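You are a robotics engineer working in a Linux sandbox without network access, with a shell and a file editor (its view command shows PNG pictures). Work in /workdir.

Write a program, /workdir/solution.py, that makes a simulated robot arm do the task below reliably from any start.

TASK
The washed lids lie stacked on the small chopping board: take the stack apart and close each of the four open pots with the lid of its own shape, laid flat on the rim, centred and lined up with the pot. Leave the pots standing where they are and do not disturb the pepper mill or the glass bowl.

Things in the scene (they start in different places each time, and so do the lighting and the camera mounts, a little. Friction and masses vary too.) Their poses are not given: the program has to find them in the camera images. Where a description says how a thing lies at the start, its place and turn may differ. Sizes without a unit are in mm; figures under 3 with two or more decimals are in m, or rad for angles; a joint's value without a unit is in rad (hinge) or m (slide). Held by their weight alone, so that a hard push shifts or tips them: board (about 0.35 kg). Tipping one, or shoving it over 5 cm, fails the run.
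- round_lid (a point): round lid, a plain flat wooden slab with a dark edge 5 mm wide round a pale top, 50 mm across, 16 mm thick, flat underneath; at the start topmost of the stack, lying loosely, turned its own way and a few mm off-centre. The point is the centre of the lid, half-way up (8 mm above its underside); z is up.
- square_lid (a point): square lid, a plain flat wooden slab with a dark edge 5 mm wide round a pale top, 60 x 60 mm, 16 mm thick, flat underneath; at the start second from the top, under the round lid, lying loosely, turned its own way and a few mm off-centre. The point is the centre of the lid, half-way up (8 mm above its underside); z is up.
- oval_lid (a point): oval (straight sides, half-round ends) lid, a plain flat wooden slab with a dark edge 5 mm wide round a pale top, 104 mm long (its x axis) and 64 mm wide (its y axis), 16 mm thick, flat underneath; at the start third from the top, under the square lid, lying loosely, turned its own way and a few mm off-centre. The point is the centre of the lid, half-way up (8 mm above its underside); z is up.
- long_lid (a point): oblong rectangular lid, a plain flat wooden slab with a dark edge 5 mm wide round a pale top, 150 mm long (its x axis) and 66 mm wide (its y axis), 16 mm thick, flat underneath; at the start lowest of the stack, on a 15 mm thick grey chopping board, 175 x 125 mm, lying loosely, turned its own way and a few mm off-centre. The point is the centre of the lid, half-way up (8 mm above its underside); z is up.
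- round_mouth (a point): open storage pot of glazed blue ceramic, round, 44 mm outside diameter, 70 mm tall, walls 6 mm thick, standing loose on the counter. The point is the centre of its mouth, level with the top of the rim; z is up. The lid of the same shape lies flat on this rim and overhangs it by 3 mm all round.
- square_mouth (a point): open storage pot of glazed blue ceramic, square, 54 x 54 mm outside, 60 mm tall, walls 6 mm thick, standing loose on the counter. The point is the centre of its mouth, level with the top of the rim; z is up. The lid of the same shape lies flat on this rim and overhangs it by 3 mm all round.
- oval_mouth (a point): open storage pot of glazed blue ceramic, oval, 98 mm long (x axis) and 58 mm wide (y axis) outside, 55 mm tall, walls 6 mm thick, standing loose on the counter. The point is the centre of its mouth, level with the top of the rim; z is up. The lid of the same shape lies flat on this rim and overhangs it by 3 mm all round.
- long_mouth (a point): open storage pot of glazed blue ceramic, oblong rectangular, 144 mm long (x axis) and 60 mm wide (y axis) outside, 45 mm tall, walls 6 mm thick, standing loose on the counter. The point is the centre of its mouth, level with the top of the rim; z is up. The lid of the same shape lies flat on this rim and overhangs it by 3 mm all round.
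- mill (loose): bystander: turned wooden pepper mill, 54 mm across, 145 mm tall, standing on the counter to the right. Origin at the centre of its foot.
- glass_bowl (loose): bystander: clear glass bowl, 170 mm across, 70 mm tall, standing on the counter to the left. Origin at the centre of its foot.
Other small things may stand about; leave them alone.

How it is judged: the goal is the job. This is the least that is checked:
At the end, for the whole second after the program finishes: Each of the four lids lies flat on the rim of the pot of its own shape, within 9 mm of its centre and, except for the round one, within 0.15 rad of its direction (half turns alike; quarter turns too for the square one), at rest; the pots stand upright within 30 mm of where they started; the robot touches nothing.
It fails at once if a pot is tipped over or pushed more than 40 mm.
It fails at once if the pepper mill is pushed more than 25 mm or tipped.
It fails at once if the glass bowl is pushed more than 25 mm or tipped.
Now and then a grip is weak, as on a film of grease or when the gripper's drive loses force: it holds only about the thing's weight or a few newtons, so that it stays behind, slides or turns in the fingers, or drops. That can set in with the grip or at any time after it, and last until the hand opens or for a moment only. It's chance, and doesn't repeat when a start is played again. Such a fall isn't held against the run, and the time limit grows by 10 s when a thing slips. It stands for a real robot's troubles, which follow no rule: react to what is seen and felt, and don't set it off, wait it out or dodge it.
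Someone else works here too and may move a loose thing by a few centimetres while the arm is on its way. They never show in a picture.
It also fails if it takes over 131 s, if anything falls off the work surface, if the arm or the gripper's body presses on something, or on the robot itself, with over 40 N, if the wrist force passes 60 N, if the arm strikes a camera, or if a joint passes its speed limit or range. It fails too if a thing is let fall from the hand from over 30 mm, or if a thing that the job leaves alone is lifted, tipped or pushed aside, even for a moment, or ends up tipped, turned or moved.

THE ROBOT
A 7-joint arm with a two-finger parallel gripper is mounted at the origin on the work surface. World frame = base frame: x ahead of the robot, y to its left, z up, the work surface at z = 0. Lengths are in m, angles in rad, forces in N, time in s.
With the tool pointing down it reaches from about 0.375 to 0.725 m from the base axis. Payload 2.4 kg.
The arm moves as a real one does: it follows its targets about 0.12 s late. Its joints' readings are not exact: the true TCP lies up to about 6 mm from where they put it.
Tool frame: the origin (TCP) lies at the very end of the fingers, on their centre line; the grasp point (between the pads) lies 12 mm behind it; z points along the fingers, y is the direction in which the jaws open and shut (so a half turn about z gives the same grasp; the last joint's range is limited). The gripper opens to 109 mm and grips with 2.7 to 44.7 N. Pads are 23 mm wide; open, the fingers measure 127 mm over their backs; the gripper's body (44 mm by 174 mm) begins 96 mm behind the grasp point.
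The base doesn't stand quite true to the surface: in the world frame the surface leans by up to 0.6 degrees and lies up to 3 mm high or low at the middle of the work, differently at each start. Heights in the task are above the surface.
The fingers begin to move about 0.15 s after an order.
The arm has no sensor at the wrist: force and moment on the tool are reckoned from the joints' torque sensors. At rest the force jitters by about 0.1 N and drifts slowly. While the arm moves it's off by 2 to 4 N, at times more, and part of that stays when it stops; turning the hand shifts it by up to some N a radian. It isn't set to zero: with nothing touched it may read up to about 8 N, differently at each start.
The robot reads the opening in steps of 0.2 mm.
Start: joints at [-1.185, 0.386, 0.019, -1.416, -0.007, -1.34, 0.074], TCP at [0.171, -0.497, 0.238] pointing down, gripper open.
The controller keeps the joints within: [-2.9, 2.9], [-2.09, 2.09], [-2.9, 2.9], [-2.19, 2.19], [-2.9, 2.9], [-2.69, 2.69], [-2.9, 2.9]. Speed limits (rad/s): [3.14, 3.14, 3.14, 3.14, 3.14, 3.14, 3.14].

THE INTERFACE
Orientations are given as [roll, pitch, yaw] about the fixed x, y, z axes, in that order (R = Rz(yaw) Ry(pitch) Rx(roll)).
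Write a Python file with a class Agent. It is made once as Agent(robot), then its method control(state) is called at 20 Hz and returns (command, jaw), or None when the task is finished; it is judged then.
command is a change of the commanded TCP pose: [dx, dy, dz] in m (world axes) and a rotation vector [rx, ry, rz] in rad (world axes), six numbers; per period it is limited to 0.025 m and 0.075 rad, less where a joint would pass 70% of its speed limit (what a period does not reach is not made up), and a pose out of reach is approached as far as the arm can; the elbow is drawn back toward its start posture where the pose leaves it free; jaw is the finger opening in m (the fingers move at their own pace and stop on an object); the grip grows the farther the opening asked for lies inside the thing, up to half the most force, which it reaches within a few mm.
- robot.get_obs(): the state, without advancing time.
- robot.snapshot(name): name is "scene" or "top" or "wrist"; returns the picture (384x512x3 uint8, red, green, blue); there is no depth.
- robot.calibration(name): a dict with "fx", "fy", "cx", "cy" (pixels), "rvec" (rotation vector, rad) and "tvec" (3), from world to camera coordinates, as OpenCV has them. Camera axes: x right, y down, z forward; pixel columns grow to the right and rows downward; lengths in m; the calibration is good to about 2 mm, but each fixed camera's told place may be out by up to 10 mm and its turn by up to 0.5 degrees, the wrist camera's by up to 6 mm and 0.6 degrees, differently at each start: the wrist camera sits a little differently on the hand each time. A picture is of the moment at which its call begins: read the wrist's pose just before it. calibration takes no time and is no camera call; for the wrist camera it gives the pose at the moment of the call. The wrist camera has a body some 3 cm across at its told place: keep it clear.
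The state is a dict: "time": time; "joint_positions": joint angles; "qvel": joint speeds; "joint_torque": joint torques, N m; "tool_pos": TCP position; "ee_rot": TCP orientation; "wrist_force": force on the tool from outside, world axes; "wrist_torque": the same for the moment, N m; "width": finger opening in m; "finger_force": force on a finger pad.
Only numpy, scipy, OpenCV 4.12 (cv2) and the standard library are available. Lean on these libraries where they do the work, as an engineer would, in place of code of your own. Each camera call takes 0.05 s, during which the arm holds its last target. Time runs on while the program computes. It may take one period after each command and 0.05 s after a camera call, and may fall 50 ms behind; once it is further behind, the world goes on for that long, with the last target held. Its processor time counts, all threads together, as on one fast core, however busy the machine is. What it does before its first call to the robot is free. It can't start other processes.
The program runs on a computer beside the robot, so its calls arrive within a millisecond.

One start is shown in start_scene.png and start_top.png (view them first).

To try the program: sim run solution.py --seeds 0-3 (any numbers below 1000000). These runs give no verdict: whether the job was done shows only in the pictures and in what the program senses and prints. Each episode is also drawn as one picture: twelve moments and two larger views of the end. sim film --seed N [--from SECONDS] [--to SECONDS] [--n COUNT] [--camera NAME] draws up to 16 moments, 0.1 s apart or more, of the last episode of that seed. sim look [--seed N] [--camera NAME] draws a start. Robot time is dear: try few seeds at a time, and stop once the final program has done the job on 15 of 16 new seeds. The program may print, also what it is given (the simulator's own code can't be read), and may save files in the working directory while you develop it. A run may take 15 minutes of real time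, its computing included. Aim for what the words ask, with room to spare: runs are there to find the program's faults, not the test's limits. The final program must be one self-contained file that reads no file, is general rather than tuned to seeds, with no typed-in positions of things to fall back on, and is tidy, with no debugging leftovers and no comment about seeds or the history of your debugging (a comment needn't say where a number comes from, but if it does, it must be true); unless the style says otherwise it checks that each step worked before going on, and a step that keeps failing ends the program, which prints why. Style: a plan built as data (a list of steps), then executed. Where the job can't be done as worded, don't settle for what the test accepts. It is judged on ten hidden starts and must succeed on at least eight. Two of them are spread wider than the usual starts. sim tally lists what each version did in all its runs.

View /workdir/start_scene.png

View /workdir/start_top.png

```bash
cd /workdir; ls -la; sim --help; sim run --help; sim look --help; sim film --help; nproc; python3 -c "import cv2,scipy,numpy;print(cv2.__version__,scipy.__version__,numpy.__version__)"
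```

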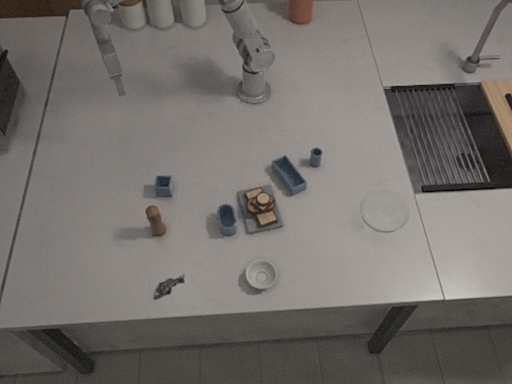

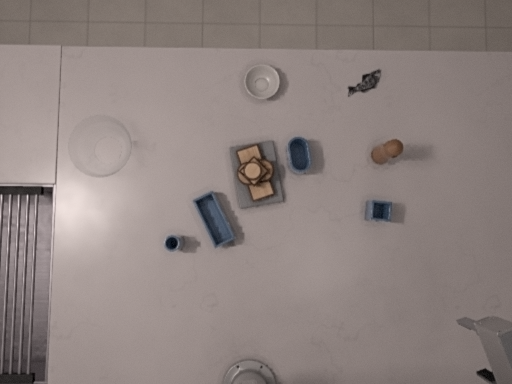

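```text
total 468
drwxr-xr-x  3 agent agent   4096 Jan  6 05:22 .
drwxr-xr-x 23 root  root    4096 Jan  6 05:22 ..
drwxr-xr-x  2 agent agent   4096 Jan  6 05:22 pics
-rw-r--r--  1 agent agent 246062 Jan  1  1970 start_scene.png
-rw-r--r--  1 agent agent 215022 Jan  1  1970 start_top.png
usage: sim [-h] {run,look,film,tally} ...

positional arguments:
  {run,look,film,tally}

options:
  -h, --help            show this help message and exit
usage: sim run [-h] [--seeds SEEDS] [--film] program

positional arguments:
  program

options:
  -h, --help     show this help message and exit
  --seeds SEEDS
  --film
usage: sim look [-h] [--seed SEED] [--camera CAMERA]

options:
  -h, --help       show this help message and exit
  --seed SEED
  --camera CAMERA
usage: sim film [-h] [--seed SEED] [--from START] [--to STOP] [--n N]
                [--camera CAMERA]

options:
  -h, --help       show this help message and exit
  --seed SEED
  --from START
  --to STOP
  --n N
  --camera CAMERA
4
4.12.0 1.16.1 2.3.5
```

```bash
cd /workdir; for s in 1 2 3 4 5 6; do sim look --seed $s --camera top; done; sim look --seed 1 --camera wrist; sim look --seed 1; ls -la pics; sim tally
```

```text
picture: /workdir/pics/look_1.png
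picture: /workdir/pics/look_2.png
picture: /workdir/pics/look_3.png
picture: /workdir/pics/look_4.png
picture: /workdir/pics/look_5.png
picture: /workdir/pics/look_6.png
picture: /workdir/pics/look_7.png
picture: /workdir/pics/look_8.png
total 1772
drwxr-xr-x 2 agent agent   4096 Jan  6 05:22 .
drwxr-xr-x 3 agent agent   4096 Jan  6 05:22 ..
-rw-r--r-- 1 agent agent 217455 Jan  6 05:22 look_1.png
-rw-r--r-- 1 agent agent 219081 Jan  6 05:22 look_2.png
-rw-r--r-- 1 agent agent 216212 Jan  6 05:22 look_3.png
-rw-r--r-- 1 agent agent 220947 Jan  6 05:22 look_4.png
-rw-r--r-- 1 agent agent 217981 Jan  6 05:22 look_5.png
-rw-r--r-- 1 agent agent 215104 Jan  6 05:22 look_6.png
-rw-r--r-- 1 agent agent 218163 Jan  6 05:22 look_7.png
-rw-r--r-- 1 agent agent 264108 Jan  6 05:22 look_8.png
no runs yet
```

```bash
cd /workdir; python3 -c "
import cv2,numpy as np
I=[cv2.imread(f'pics/look_{i}.png') for i in range(1,9)]
print([i.shape for i in I])
I.append(I[0]*0)
cv2.imwrite('m.png',np.vstack([np.hstack(I[k:k+3]) for k in (0,3,6)]))"
```

View /workdir/m.png

```text
[(384, 512, 3), (384, 512, 3), (384, 512, 3), (384, 512, 3), (384, 512, 3), (384, 512, 3), (384, 512, 3), (384, 512, 3)]
```

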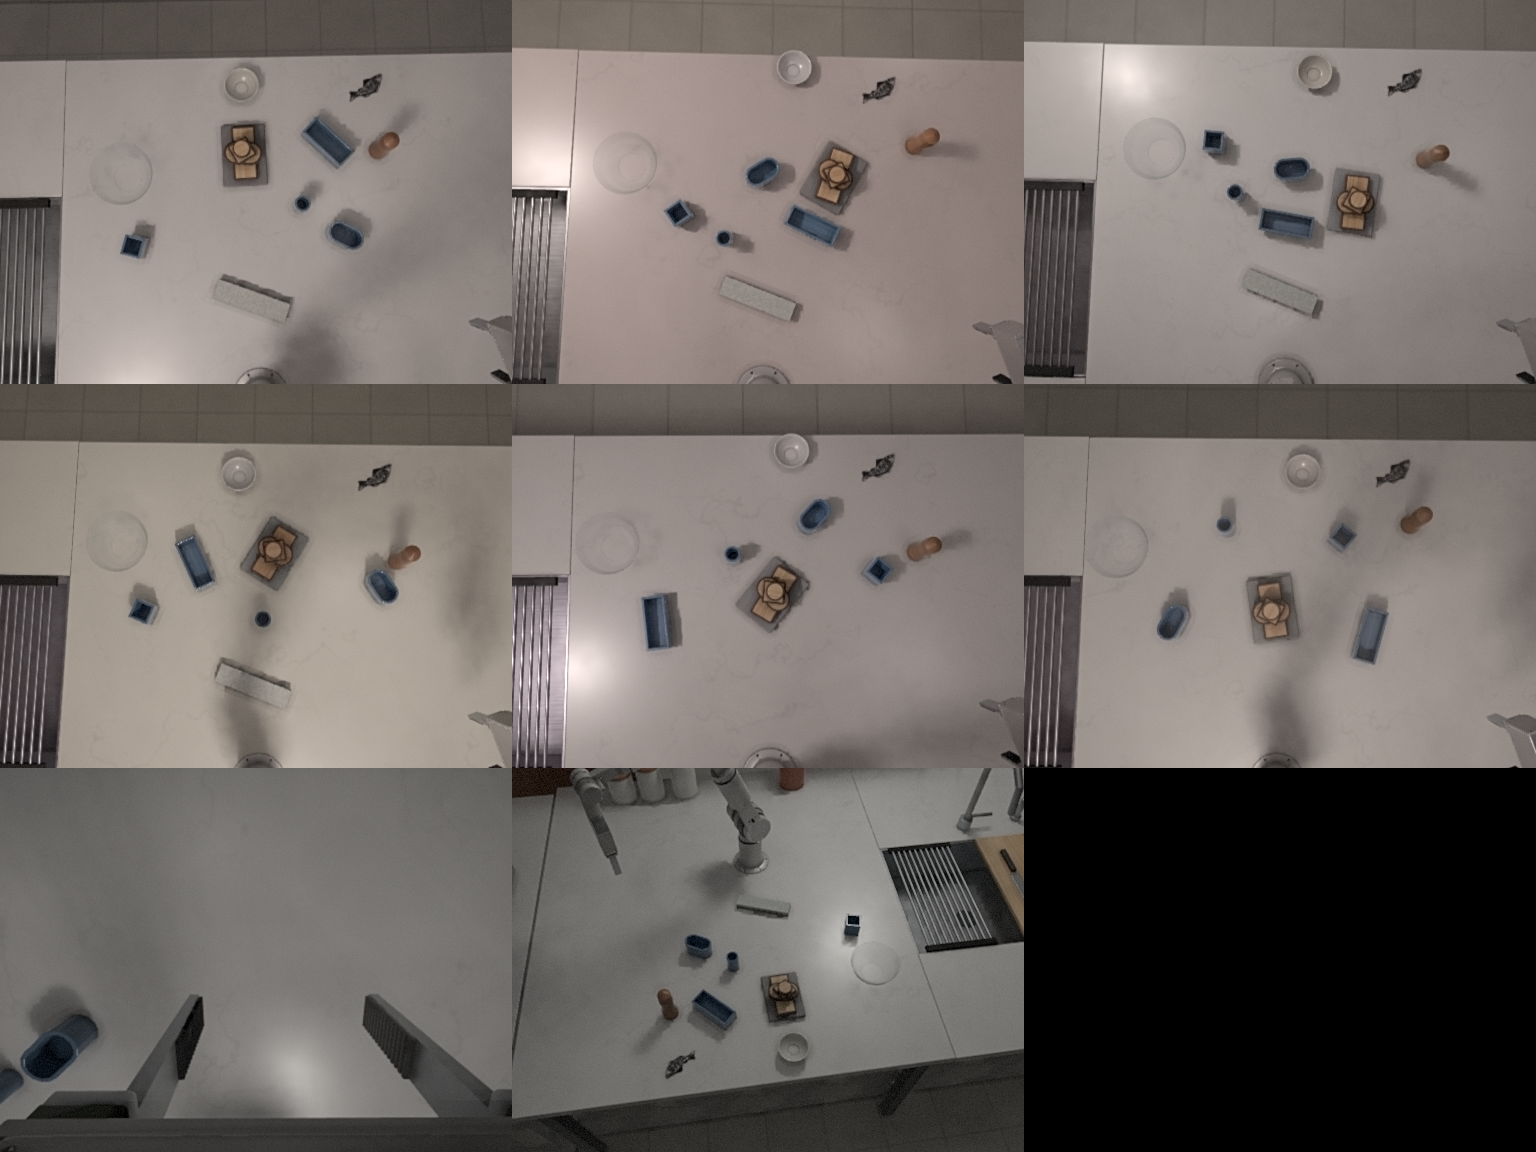

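```bash
cd /workdir; mkdir -p data dev; cat > dev/probe.py <<'E'
import numpy as np, cv2, pickle, time
from scipy.spatial.transform import Rotation as R
class Agent:
    def __init__(s, robot): s.r=robot
    def control(s, st):
        np.set_printoptions(precision=4,suppress=True)
        print(st)
        Rt=R.from_euler('xyz',st['ee_rot']).as_matrix(); print(Rt)
        D={}
        for n in ('scene','top','wrist'):
            c=s.r.calibration(n); print(n,c)
            Rc=cv2.Rodrigues(np.array(c['rvec'],float))[0]; p=-Rc.T@np.array(c['tvec'])
            print(p,'\n',Rc.T)
            D[n]=(c,s.r.snapshot(n))
        print('cam in tool',Rt.T@(p-st['tool_pos']),'\n',Rt.T@Rc.T)
        pickle.dump(D,open('data/start_%d.pkl'%time.time_ns(),'wb'))
        return None
E
sim run dev/probe.py --seeds 1-2; ls data pics
```

```text
seed 1: ran (1.45 s)
  peaks (forces smoothed over 0.04 s; joint_speed as a share of its limit): {'wrist_N': 0.03, 'joint_speed': 0.0}
  printed:
    {'time': 0.0, 'joint_positions': array([-1.1873,  0.3857,  0.022 , -1.4164, -0.0047, -1.3378,  0.0754]), 'qvel': array([-0.0003, -0.0004,  0.0009,  0.0008,  0.0013,  0.0006,  0.0003]), 'joint_torque': array([  0.5503, -24.9842,  -0.7473,  10.212 ,  -0.1917,  -0.3293,
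             0.0271]), 'tool_pos': array([ 0.1718, -0.4968,  0.2382]), 'ee_rot': array([-3.1377, -0.0015, -1.2412]), 'wrist_force': array([-0.0835, -2.6437, -0.7876]), 'wrist_torque': array([-0.0006, -0.    , -0.0165]), 'finger_force': 0.0, 'width': 0.108855}
    [[ 0.3236 -0.9462  0.0041]
     [-0.9462 -0.3236 -0.0001]
     [ 0.0015 -0.0039 -1.    ]]
    scene {'fx': 482.046967949193, 'fy': 482.046967949193, 'cx': 260.0638046028567, 'cy': 190.0221995546945, 'rvec': array([ 1.9948,  1.7384, -0.5219]), 'tvec': array([-0.0877, -0.4086,  2.0121])}
    [ 1.4545 -0.1216  1.4466] 
     [[ 0.1382  0.8239 -0.5496]
     [ 0.9904 -0.1122  0.0808]
     [ 0.0049 -0.5555 -0.8315]]
    top {'fx': 437.23917653504446, 'fy': 437.23917653504446, 'cx': 257.41946853020727, 'cy': 190.2237403874229, 'rvec': array([ 2.1479, -2.1924,  0.1029]), 'tvec': array([0.0198, 0.5425, 1.1804])}
    [0.4255 0.0068 1.2276] 
     [[-0.0203 -0.9951  0.0972]
     [-0.9998  0.0206  0.0016]
     [-0.0036 -0.0972 -0.9953]]
    wrist {'fx': 280.52994736358954, 'fy': 280.52994736358954, 'cx': 256.1874202605454, 'cy': 194.8173001100369, 'rvec': array([-0.5031,  3.032 ,  0.4129]), 'tvec': array([0.0261, 0.4723, 0.5621])}
    [ 0.2185 -0.5649  0.4158] 
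     [[-0.9466 -0.3117 -0.0828]
     [-0.3225  0.9119  0.2537]
     [-0.0036  0.2668 -0.9637]]
    cam in tool [ 0.0798 -0.0228 -0.1774] 
     [[-0.0012 -0.9634 -0.2682]
     [ 1.     -0.0012 -0.    ]
     [-0.0003 -0.2682  0.9634]]
seed 2: ran (1.45 s)
  peaks (forces smoothed over 0.04 s; joint_speed as a share of its limit): {'wrist_N': 0.09, 'joint_speed': 0.0}
  printed:
    {'time': 0.0, 'joint_positions': array([-1.1827,  0.3857,  0.0219, -1.4193, -0.0047, -1.3378,  0.0733]), 'qvel': array([ 0.0012, -0.    ,  0.0011, -0.0005,  0.003 ,  0.0011,  0.0009]), 'joint_torque': array([ -0.0499, -25.4941,  -1.2395,   9.3795,  -0.6387,  -0.0604,
             0.0089]), 'tool_pos': array([ 0.1736, -0.4949,  0.2372]), 'ee_rot': array([-3.138 ,  0.0014, -1.2346]), 'wrist_force': array([-0.1319, -0.2566, -2.7822]), 'wrist_torque': array([ 0.0641, -0.2085,  0.0148]), 'finger_force': 0.0, 'width': 0.108855}
    [[ 0.3299 -0.944   0.0029]
     [-0.944  -0.3299  0.0025]
     [-0.0014 -0.0036 -1.    ]]
    scene {'fx': 482.046967949193, 'fy': 482.046967949193, 'cx': 260.0638046028567, 'cy': 190.0221995546945, 'rvec': array([ 1.9897,  1.7769, -0.5248]), 'tvec': array([-0.0613, -0.4234,  2.0286])}
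    [ 1.4524 -0.0994  1.476 ] 
     [[ 0.1121  0.8353 -0.5383]
     [ 0.9937 -0.0953  0.0591]
     [-0.0019 -0.5415 -0.8407]]
    top {'fx': 437.23917653504446, 'fy': 437.23917653504446, 'cx': 257.41946853020727, 'cy': 190.2237403874229, 'rvec': array([ 2.1895, -2.1625,  0.1332]), 'tvec': array([-0.0156,  0.5547,  1.1859])}
    [0.4279 0.0121 1.2374] 
     [[ 0.0114 -0.9945  0.1045]
     [-0.9998 -0.0133 -0.0171]
     [ 0.0184 -0.1043 -0.9944]]
    wrist {'fx': 280.52994736358954, 'fy': 280.52994736358954, 'cx': 256.1874202605454, 'cy': 194.8173001100369, 'rvec': array([-0.5127,  3.0281,  0.4169]), 'tvec': array([0.0248, 0.4703, 0.5621])}
    [ 0.2209 -0.5631  0.4146] 
     [[-0.9444 -0.3174 -0.0857]
     [-0.3288  0.9091  0.2557]
     [-0.0033  0.2697 -0.9629]]
    cam in tool [ 0.0798 -0.0228 -0.1774] 
     [[-0.0012 -0.9633 -0.2683]
     [ 1.     -0.0013 -0.    ]
     [-0.0003 -0.2683  0.9633]]
2 run
data:
start_1799212998570952254.pkl
start_1799212998652944903.pkl

pics:
look_1.png
look_2.png
look_3.png
look_4.png
look_5.png
look_6.png
look_7.png
look_8.png
```

```bash
cd /workdir; for s in $(seq 7 30); do sim look --seed $s --camera top >/dev/null; done; ls pics | wc -l; python3 -c "
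import cv2,numpy as np
I=[cv2.imread(f'pics/look_{i}.png')[40:340,50:460] for i in range(9,33)]
cv2.imwrite('m.png',np.vstack([np.hstack(I[k:k+4]) for k in range(0,24,4)]))"; sim tally
```

View /workdir/m.png

```text
32
version 1, dev/probe.py: 2 runs, on seeds 1-2; peak wrist force 0 N, highest fall 0 mm, largest shift of a thing to be left alone 0 mm
The program as it stands hasn't run.
```

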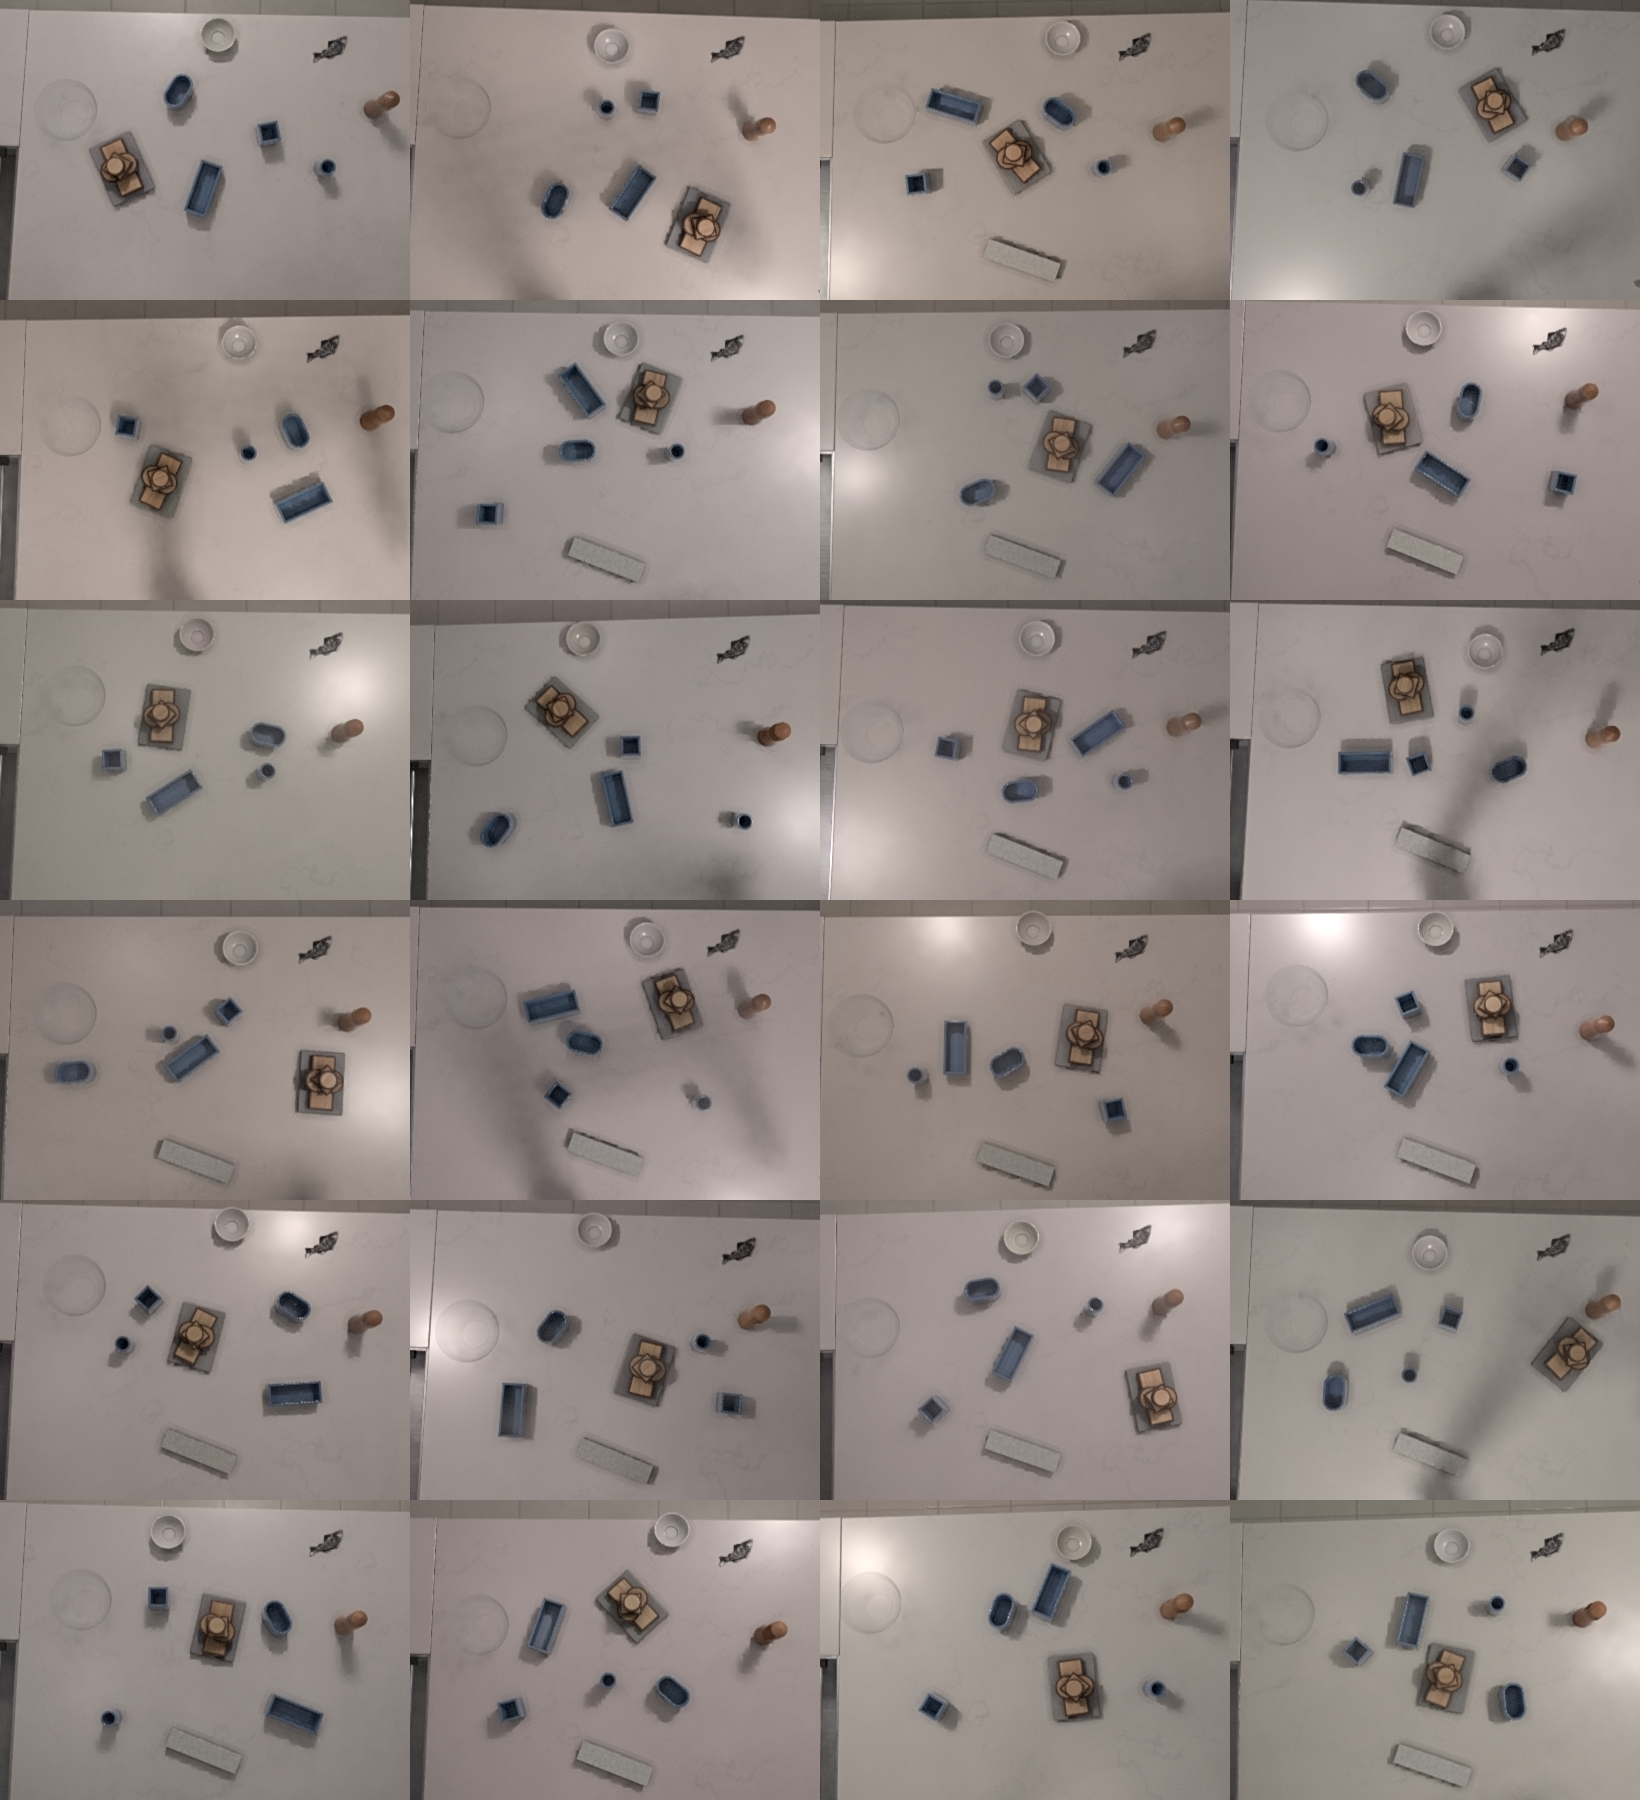

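```bash
cd /workdir; cat > dev/col.py <<'E'
import cv2,numpy as np
def chroma(im):
    f=cv2.GaussianBlur(im.astype(np.float32),(0,0),0.7)+8
    c=np.log(f[...,0]/f[...,2]) # bgr here
    return c-np.median(c)
out=[]
for i in [6,12,17,19,22,23,27,28,4,5,10,16]:
    im=cv2.imread(f'pics/look_{i}.png')[40:340,50:460]
    c=chroma(im)
    v=np.zeros(im.shape,np.uint8)
    v[...,0]=np.clip(c*600,0,255); v[...,1]=(c>0.13)*120; v[...,2]=np.clip(-c*400,0,255)
    out.append(v)
cv2.imwrite('m.png',np.vstack([np.hstack(out[k:k+4]) for k in range(0,12,4)]))
E
python3 dev/col.py
cat > dev/collect.py <<'E'
import numpy as np, cv2, pickle, time
from scipy.spatial.transform import Rotation as R
def down(yaw): return R.from_euler('xyz',[np.pi,0,yaw])
class Agent:
    def __init__(s, robot):
        s.r=robot; s.g=s.run(); s.jaw=0.109; s.D=[]; s.tag=time.time_ns()%10**9
    def control(s, st):
        s.st=st
        try: return next(s.g), s.jaw
        except StopIteration:
            pickle.dump(s.D,open('data/c_%d.pkl'%s.tag,'wb')); print(s.tag); return None
    def snap(s,n,l):
        st=s.r.get_obs(); c=s.r.calibration(n); im=s.r.snapshot(n); s.D.append((l,n,st,c,im)); return c,im
    def go(s,p,yaw,v=0.3,wait=8):
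        p=np.array(p,float); p0,y0=s.p.copy(),s.yaw
        n=int(max(np.linalg.norm(p-p0)/v,abs(yaw-y0)/0.9,0.2)*1.5/0.05)+1
        for k in range(1,n+1):
            u=k/n;u=u*u*(3-2*u); q=p0+(p-p0)*u; y=y0+(yaw-y0)*u
            Rn=down(y); d=np.r_[q-s.p,(Rn*s.R.inv()).as_rotvec()]; s.p,s.yaw,s.R=q,y,Rn
            yield d
        e=[]
        for k in range(wait):
            yield np.zeros(6); e.append(round(1000*np.linalg.norm(s.st['tool_pos']-p),1))
        print('t %.1f'%s.st['time'],p,e,(s.st['tool_pos']-p)*1000,s.st['ee_rot'],s.st['wrist_force'])
    def run(s):
        np.set_printoptions(precision=3,suppress=True,linewidth=200)
        s.p=s.st['tool_pos'].copy(); s.yaw=s.st['ee_rot'][2]; s.R=R.from_euler('xyz',s.st['ee_rot'])
        s.snap('scene','start'); s.snap('wrist','start'); c,im=s.snap('top','start')
        Rc=cv2.Rodrigues(np.array(c['rvec']))[0]; o=-Rc.T@c['tvec']
        def bp(u,z,c=c):
            Rc=cv2.Rodrigues(np.array(c['rvec']))[0]; o=-Rc.T@c['tvec']
            d=Rc.T@[(u[0]-c['cx'])/c['fx'],(u[1]-c['cy'])/c['fy'],1]; return o+d*(z-o[2])/d[2]
        f=cv2.GaussianBlur(im.astype(np.float32),(0,0),0.7)+8; ch=np.log(f[...,2]/f[...,0]); ch-=np.median(ch)
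        n,l,stt,ce=cv2.connectedComponentsWithStats((ch>0.13).astype(np.uint8))
        pots=[bp(ce[i],0.04) for i in range(1,n) if stt[i,4]>100]
        pots=sorted([p for p in pots if 0.3<np.hypot(*p[:2])<0.8 and abs(p[1])<.45],key=lambda p:p[1])
        n,l,stt,ce=cv2.connectedComponentsWithStats(cv2.morphologyEx((ch<-0.25).astype(np.uint8),cv2.MORPH_CLOSE,np.ones((5,5))))
        w=[(stt[i,4],bp(ce[i],0.05)) for i in range(1,n)]
        st=max([x for x in w if 0.3<np.hypot(*x[1][:2])<0.8 and abs(x[1][1])<.4],key=lambda x:x[0])[1]
        print(pots,st)
        for p in pots:
            az=np.arctan2(p[1],p[0])
            yield from s.go([p[0]-.03*np.cos(az),p[1]-.03*np.sin(az),0.18],az); s.snap('wrist','pot')
            yield from s.go([p[0]-.02*np.cos(az),p[1]-.02*np.sin(az),0.105],az); s.snap('wrist','potlow')
            yield from s.go([*s.p[:2],0.18],az,wait=0)
        az=np.arctan2(st[1],st[0])
        yield from s.go([*st[:2],0.18],az); s.snap('wrist','stack'); s.snap('top','stack'); s.snap('scene','stack')
        yield from s.go([*st[:2],0.11],az); s.snap('wrist','stacklow')
        for j in (0.07,0.04,0.0):
            s.jaw=j
            for k in range(16): yield np.zeros(6); print(round(s.st['width']*1000,1),end=' ')
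            s.snap('wrist','jaw')
        yield from s.go([*st[:2],0.092],az)
        f0=s.st['wrist_force'].copy()
        for k in range(60):
            s.p[2]-=0.0005; yield np.r_[0,0,-0.0005,0,0,0]
            print('%.1f %.1f'%(s.p[2]*1000,s.st['tool_pos'][2]*1000),s.st['wrist_force']-f0)
            if s.st['wrist_force'][2]-f0[2]>6: break
        for k in range(6):
            yield np.zeros(6); print('%.1f %.1f'%(s.p[2]*1000,s.st['tool_pos'][2]*1000),s.st['wrist_force']-f0)
        z=s.st['tool_pos'][2]; s.snap('wrist','touch')
        yield from s.go([*st[:2],0.10],az); s.jaw=0.085
        for k in range(25): yield np.zeros(6)
        yield from s.go([*st[:2],z-0.012],az); s.snap('wrist','around')
        s.jaw=0.03
        for k in range(20): yield np.zeros(6); print(round(s.st['width']*1000,1),round(s.st['finger_force'],1),end='; ')
        s.snap('wrist','gripped')
        yield from s.go([*st[:2],0.13],az); s.snap('wrist','lifted')
E
sim run dev/collect.py --seeds 6
```

View /workdir/m.png

```text
seed 6: ran (26.5 s)
  peaks (forces smoothed over 0.04 s; joint_speed as a share of its limit): {'wrist_N': 14.95, 'joint_speed': 0.25}
  printed:
    [array([ 0.391, -0.252,  0.04 ]), array([ 0.658, -0.176,  0.04 ]), array([0.687, 0.147, 0.04 ]), array([0.42 , 0.283, 0.04 ])] [0.451 0.014 0.05 ]
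    t 2.2 [ 0.365 -0.235  0.18 ] [np.float64(2.4), np.float64(1.8), np.float64(1.6), np.float64(1.6), np.float64(1.9), np.float64(2.2), np.float64(2.6), np.float64(2.8)] [-2.684  0.791 -0.396] [ 3.137  0.004 -0.571] [-3.846  3.477 -0.225]
    t 3.1 [ 0.374 -0.241  0.105] [np.float64(8.4), np.float64(4.1), np.float64(3.0), np.float64(2.9), np.float64(2.3), np.float64(1.9), np.float64(1.7), np.float64(1.5)] [-1.372 -0.436  0.54 ] [ 3.138  0.001 -0.573] [-2.252  2.581  0.49 ]
    t 3.5 [ 0.374 -0.241  0.18 ] [] [ -1.437   0.306 -17.388] [ 3.137  0.004 -0.571] [-2.053  2.178  0.821]
    t 5.3 [ 0.629 -0.168  0.18 ] [np.float64(4.8), np.float64(4.7), np.float64(4.1), np.float64(3.0), np.float64(2.3), np.float64(1.7), np.float64(1.4), np.float64(1.2)] [-1.058  0.448  0.407] [ 3.138  0.001 -0.259] [-4.935  2.416  0.184]
    t 6.2 [ 0.639 -0.171  0.105] [np.float64(8.1), np.float64(3.8), np.float64(2.0), np.float64(1.4), np.float64(1.3), np.float64(1.2), np.float64(1.2), np.float64(1.2)] [-0.748  0.156  0.894] [ 3.138 -0.    -0.26 ] [-3.662  3.004  0.383]
    t 6.6 [ 0.639 -0.171  0.18 ] [] [ -2.127  -0.664 -18.842] [ 3.136  0.007 -0.261] [-3.067  2.797  0.867]
    t 8.6 [0.657 0.14  0.18 ] [np.float64(2.2), np.float64(2.1), np.float64(1.7), np.float64(1.4), np.float64(1.3), np.float64(1.2), np.float64(1.2), np.float64(1.2)] [-1.148 -0.316  0.286] [3.137 0.002 0.211] [-5.064  1.847  0.213]
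    t 9.4 [0.667 0.142 0.105] [np.float64(8.1), np.float64(3.7), np.float64(2.0), np.float64(1.4), np.float64(1.3), np.float64(1.3), np.float64(1.3), np.float64(1.2)] [-0.767  0.352  0.893] [3.138 0.    0.211] [-4.766 -0.213 -0.237]
    t 9.9 [0.667 0.142 0.18 ] [] [ -1.5    -1.017 -19.039] [3.136 0.007 0.21 ] [-5.387  1.93   0.995]
    t 11.8 [0.395 0.267 0.18 ] [np.float64(0.7), np.float64(0.8), np.float64(1.1), np.float64(1.2), np.float64(1.2), np.float64(1.3), np.float64(1.4), np.float64(1.6)] [-1.545 -0.283  0.303] [3.138 0.002 0.594] [-4.529  0.302  0.757]
    t 12.7 [0.404 0.272 0.105] [np.float64(9.0), np.float64(4.7), np.float64(2.8), np.float64(2.0), np.float64(1.6), np.float64(1.4), np.float64(1.3), np.float64(1.2)] [-0.871  0.484  0.7  ] [ 3.138 -0.     0.595] [-5.263 -0.68   2.025]
    t 13.1 [0.404 0.272 0.18 ] [] [ -1.454  -0.018 -17.605] [3.137 0.005 0.595] [-5.76  -0.68   0.676]
    t 14.8 [0.451 0.014 0.18 ] [np.float64(3.0), np.float64(1.8), np.float64(1.7), np.float64(1.6), np.float64(1.4), np.float64(1.3), np.float64(1.3), np.float64(1.5)] [-1.058  0.984  0.179] [3.138 0.001 0.032] [-5.288  1.629  1.354]
    t 15.8 [0.451 0.014 0.11 ] [np.float64(10.0), np.float64(5.0), np.float64(2.9), np.float64(1.9), np.float64(1.6), np.float64(1.4), np.float64(1.4), np.float64(1.3)] [-0.968  0.682  0.576] [3.138 0.001 0.032] [-4.514  2.595  0.687]
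    108.9 108.9 108.9 105.8 99.8 93.1 85.9 78.5 73.0 71.1 70.3 70.1 70.1 70.1 69.9 69.9 69.9 69.9 69.9 66.8 60.9 54.1 46.9 42.4 40.8 40.4 40.2 40.0 40.0 40.0 40.0 40.0 40.0 40.0 40.0 36.9 31.0 24.0 16.8 9.6 3.5 1.2 0.4 0.4 0.4 0.4 0.4 0.4 t 19.1 [0.451 0.014 0.092] [np.float64(3.4), np.float64(2.2), np.float64(1.7), np.float64(1.4), np.float64(1.3), np.float64(1.3), np.float64(1.3), np.float64(1.3)] [-1.192  0.385  0.37 ] [3.138 0.001 0.032] [-4.404  1.45   0.109]
    91.5 92.3 [-0.097  0.234  0.266]
    91.0 92.1 [0.301 0.089 0.26 ]
    90.5 91.7 [0.359 0.325 0.225]
    90.0 91.3 [0.54  0.402 0.541]
    89.5 90.8 [0.297 0.207 0.561]
    89.0 90.3 [0.236 0.288 0.633]
    88.5 89.8 [0.517 0.159 0.701]
    88.0 89.3 [0.31  0.339 0.562]
    87.5 88.8 [0.536 0.209 0.509]
    87.0 88.3 [ 0.477 -0.094  0.63 ]
    86.5 87.8 [ 0.251 -0.16   0.632]
    86.0 87.3 [ 0.422 -0.136  0.697]
    85.5 86.8 [0.51  0.062 1.273]
    85.0 86.3 [0.517 0.115 0.837]
    84.5 85.8 [0.156 0.085 1.501]
    84.0 85.3 [0.391 0.239 1.467]
    83.5 84.8 [0.418 0.267 1.237]
    83.0 84.3 [0.353 0.691 1.399]
    82.5 83.8 [0.477 0.98  1.223]
    82.0 83.3 [0.489 0.731 1.176]
    81.5 83.0 [0.225 1.457 5.575]
    81.0 83.0 [-0.671  1.196  8.93 ]
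    81.0 83.0 [-1.688  1.532 12.293]
    81.0 83.0 [-2.047  1.208 13.742]
    81.0 83.0 [-2.407  1.551 14.743]
    81.0 83.0 [-2.691  1.535 15.055]
    81.0 83.0 [-2.551  1.574 15.245]
    81.0 82.9 [-2.793  1.421 15.674]
    t 21.3 [0.451 0.014 0.1  ] [np.float64(4.1), np.float64(2.2), np.float64(1.6), np.float64(1.5), np.float64(1.4), np.float64(1.4), np.float64(1.3), np.float64(1.3)] [-1.288  0.275 -0.087] [3.138 0.002 0.031] [-4.641  1.35  -0.343]
    t 23.3 [0.451 0.014 0.071] [np.float64(4.7), np.float64(2.7), np.float64(1.9), np.float64(1.6), np.float64(1.4), np.float64(1.3), np.float64(1.3), np.float64(1.3)] [-1.181  0.258  0.436] [3.138 0.001 0.031] [-5.118  1.267  1.454]
    85.1 0.0; 85.1 0.0; 85.1 0.0; 81.8 0.0; 75.8 0.0; 69.1 0.0; 61.9 0.0; 54.5 0.0; 49.4 22.4; 49.4 22.3; 49.4 22.3; 49.4 22.3; 49.4 22.3; 49.4 22.3; 49.4 22.3; 49.4 22.3; 49.4 17.4; 49.6 14.1; 49.6 13.7; 49.6 13.7; t 25.1 [0.451 0.014 0.13 ] [np.float64(9.8), np.float64(5.5), np.float64(3.6), np.float64(2.9), np.float64(2.5), np.float64(2.3), np.float64(2.0), np.float64(1.8)] [-1.639  0.245 -0.724] [3.138 0.003 0.031] [-4.54   1.762  0.916]
    392789030
seed 6 drawn, picture: /workdir/pics/film_3_6.png
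1 run
```

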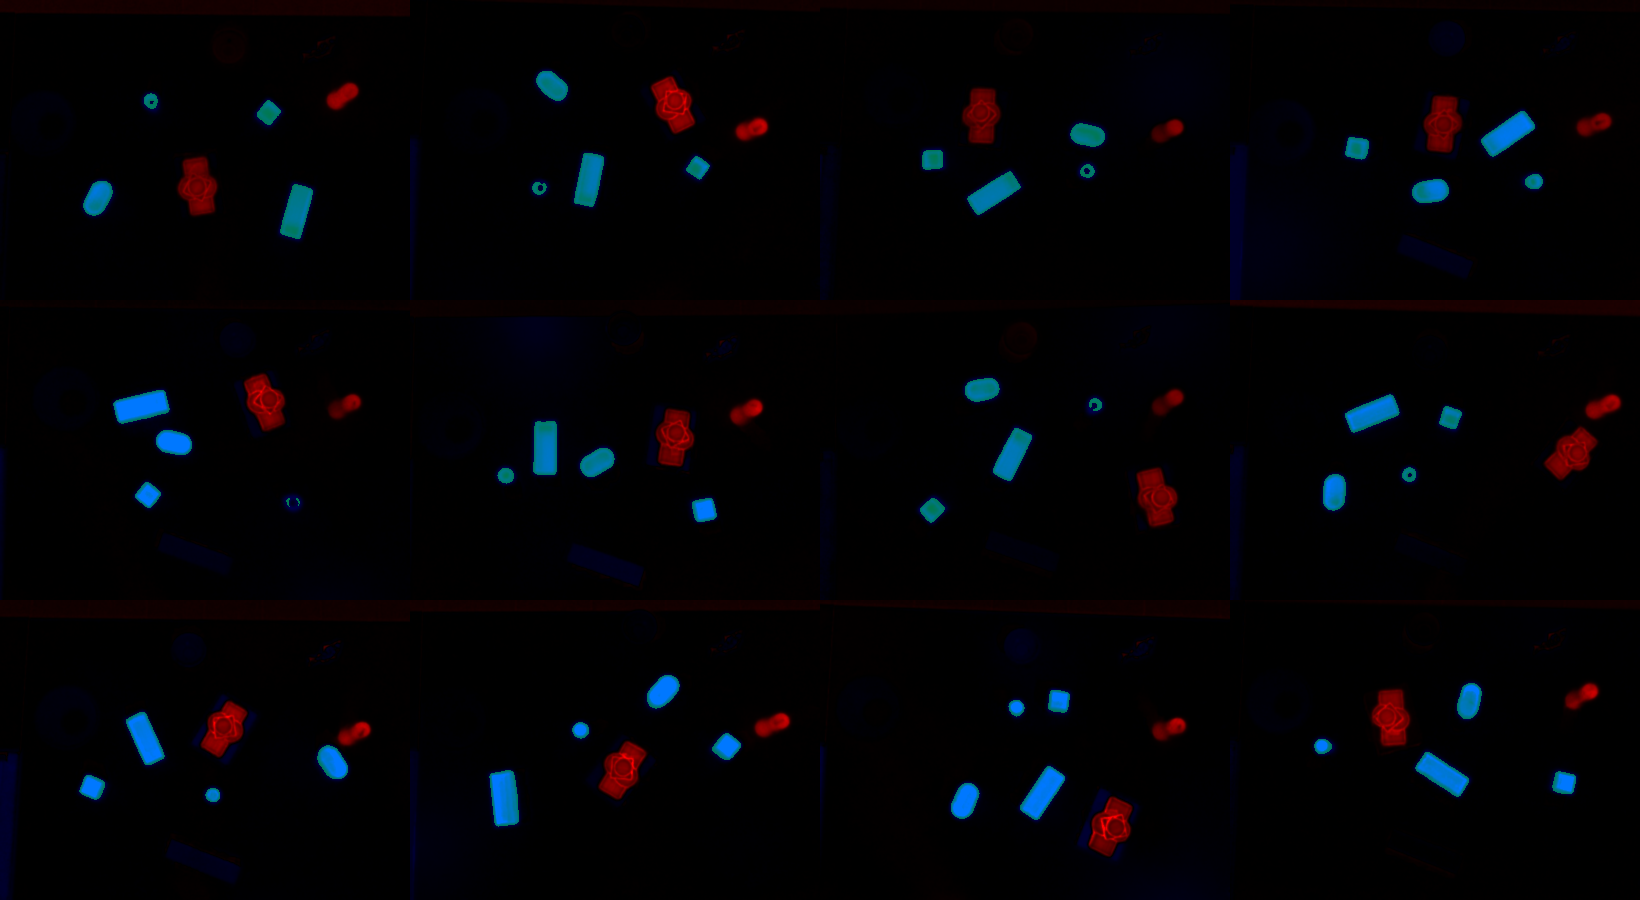

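```bash
cd /workdir; cat > dev/show.py <<'E'
import pickle,sys,cv2,numpy as np
D=pickle.load(open(sys.argv[1],'rb'))
I=[]
for l,n,st,c,im in D[3:]:
    im=im[...,::-1].copy(); cv2.putText(im,l,(5,20),0,.6,(0,255,0),1); I.append(im)
while len(I)%4: I.append(I[0]*0)
cv2.imwrite('m.png',np.vstack([np.hstack(I[k:k+4]) for k in range(0,len(I),4)]))
E
python3 dev/show.py data/c_392789030.pkl
```

View /workdir/m.png

View /workdir/pics/film_3_6.png

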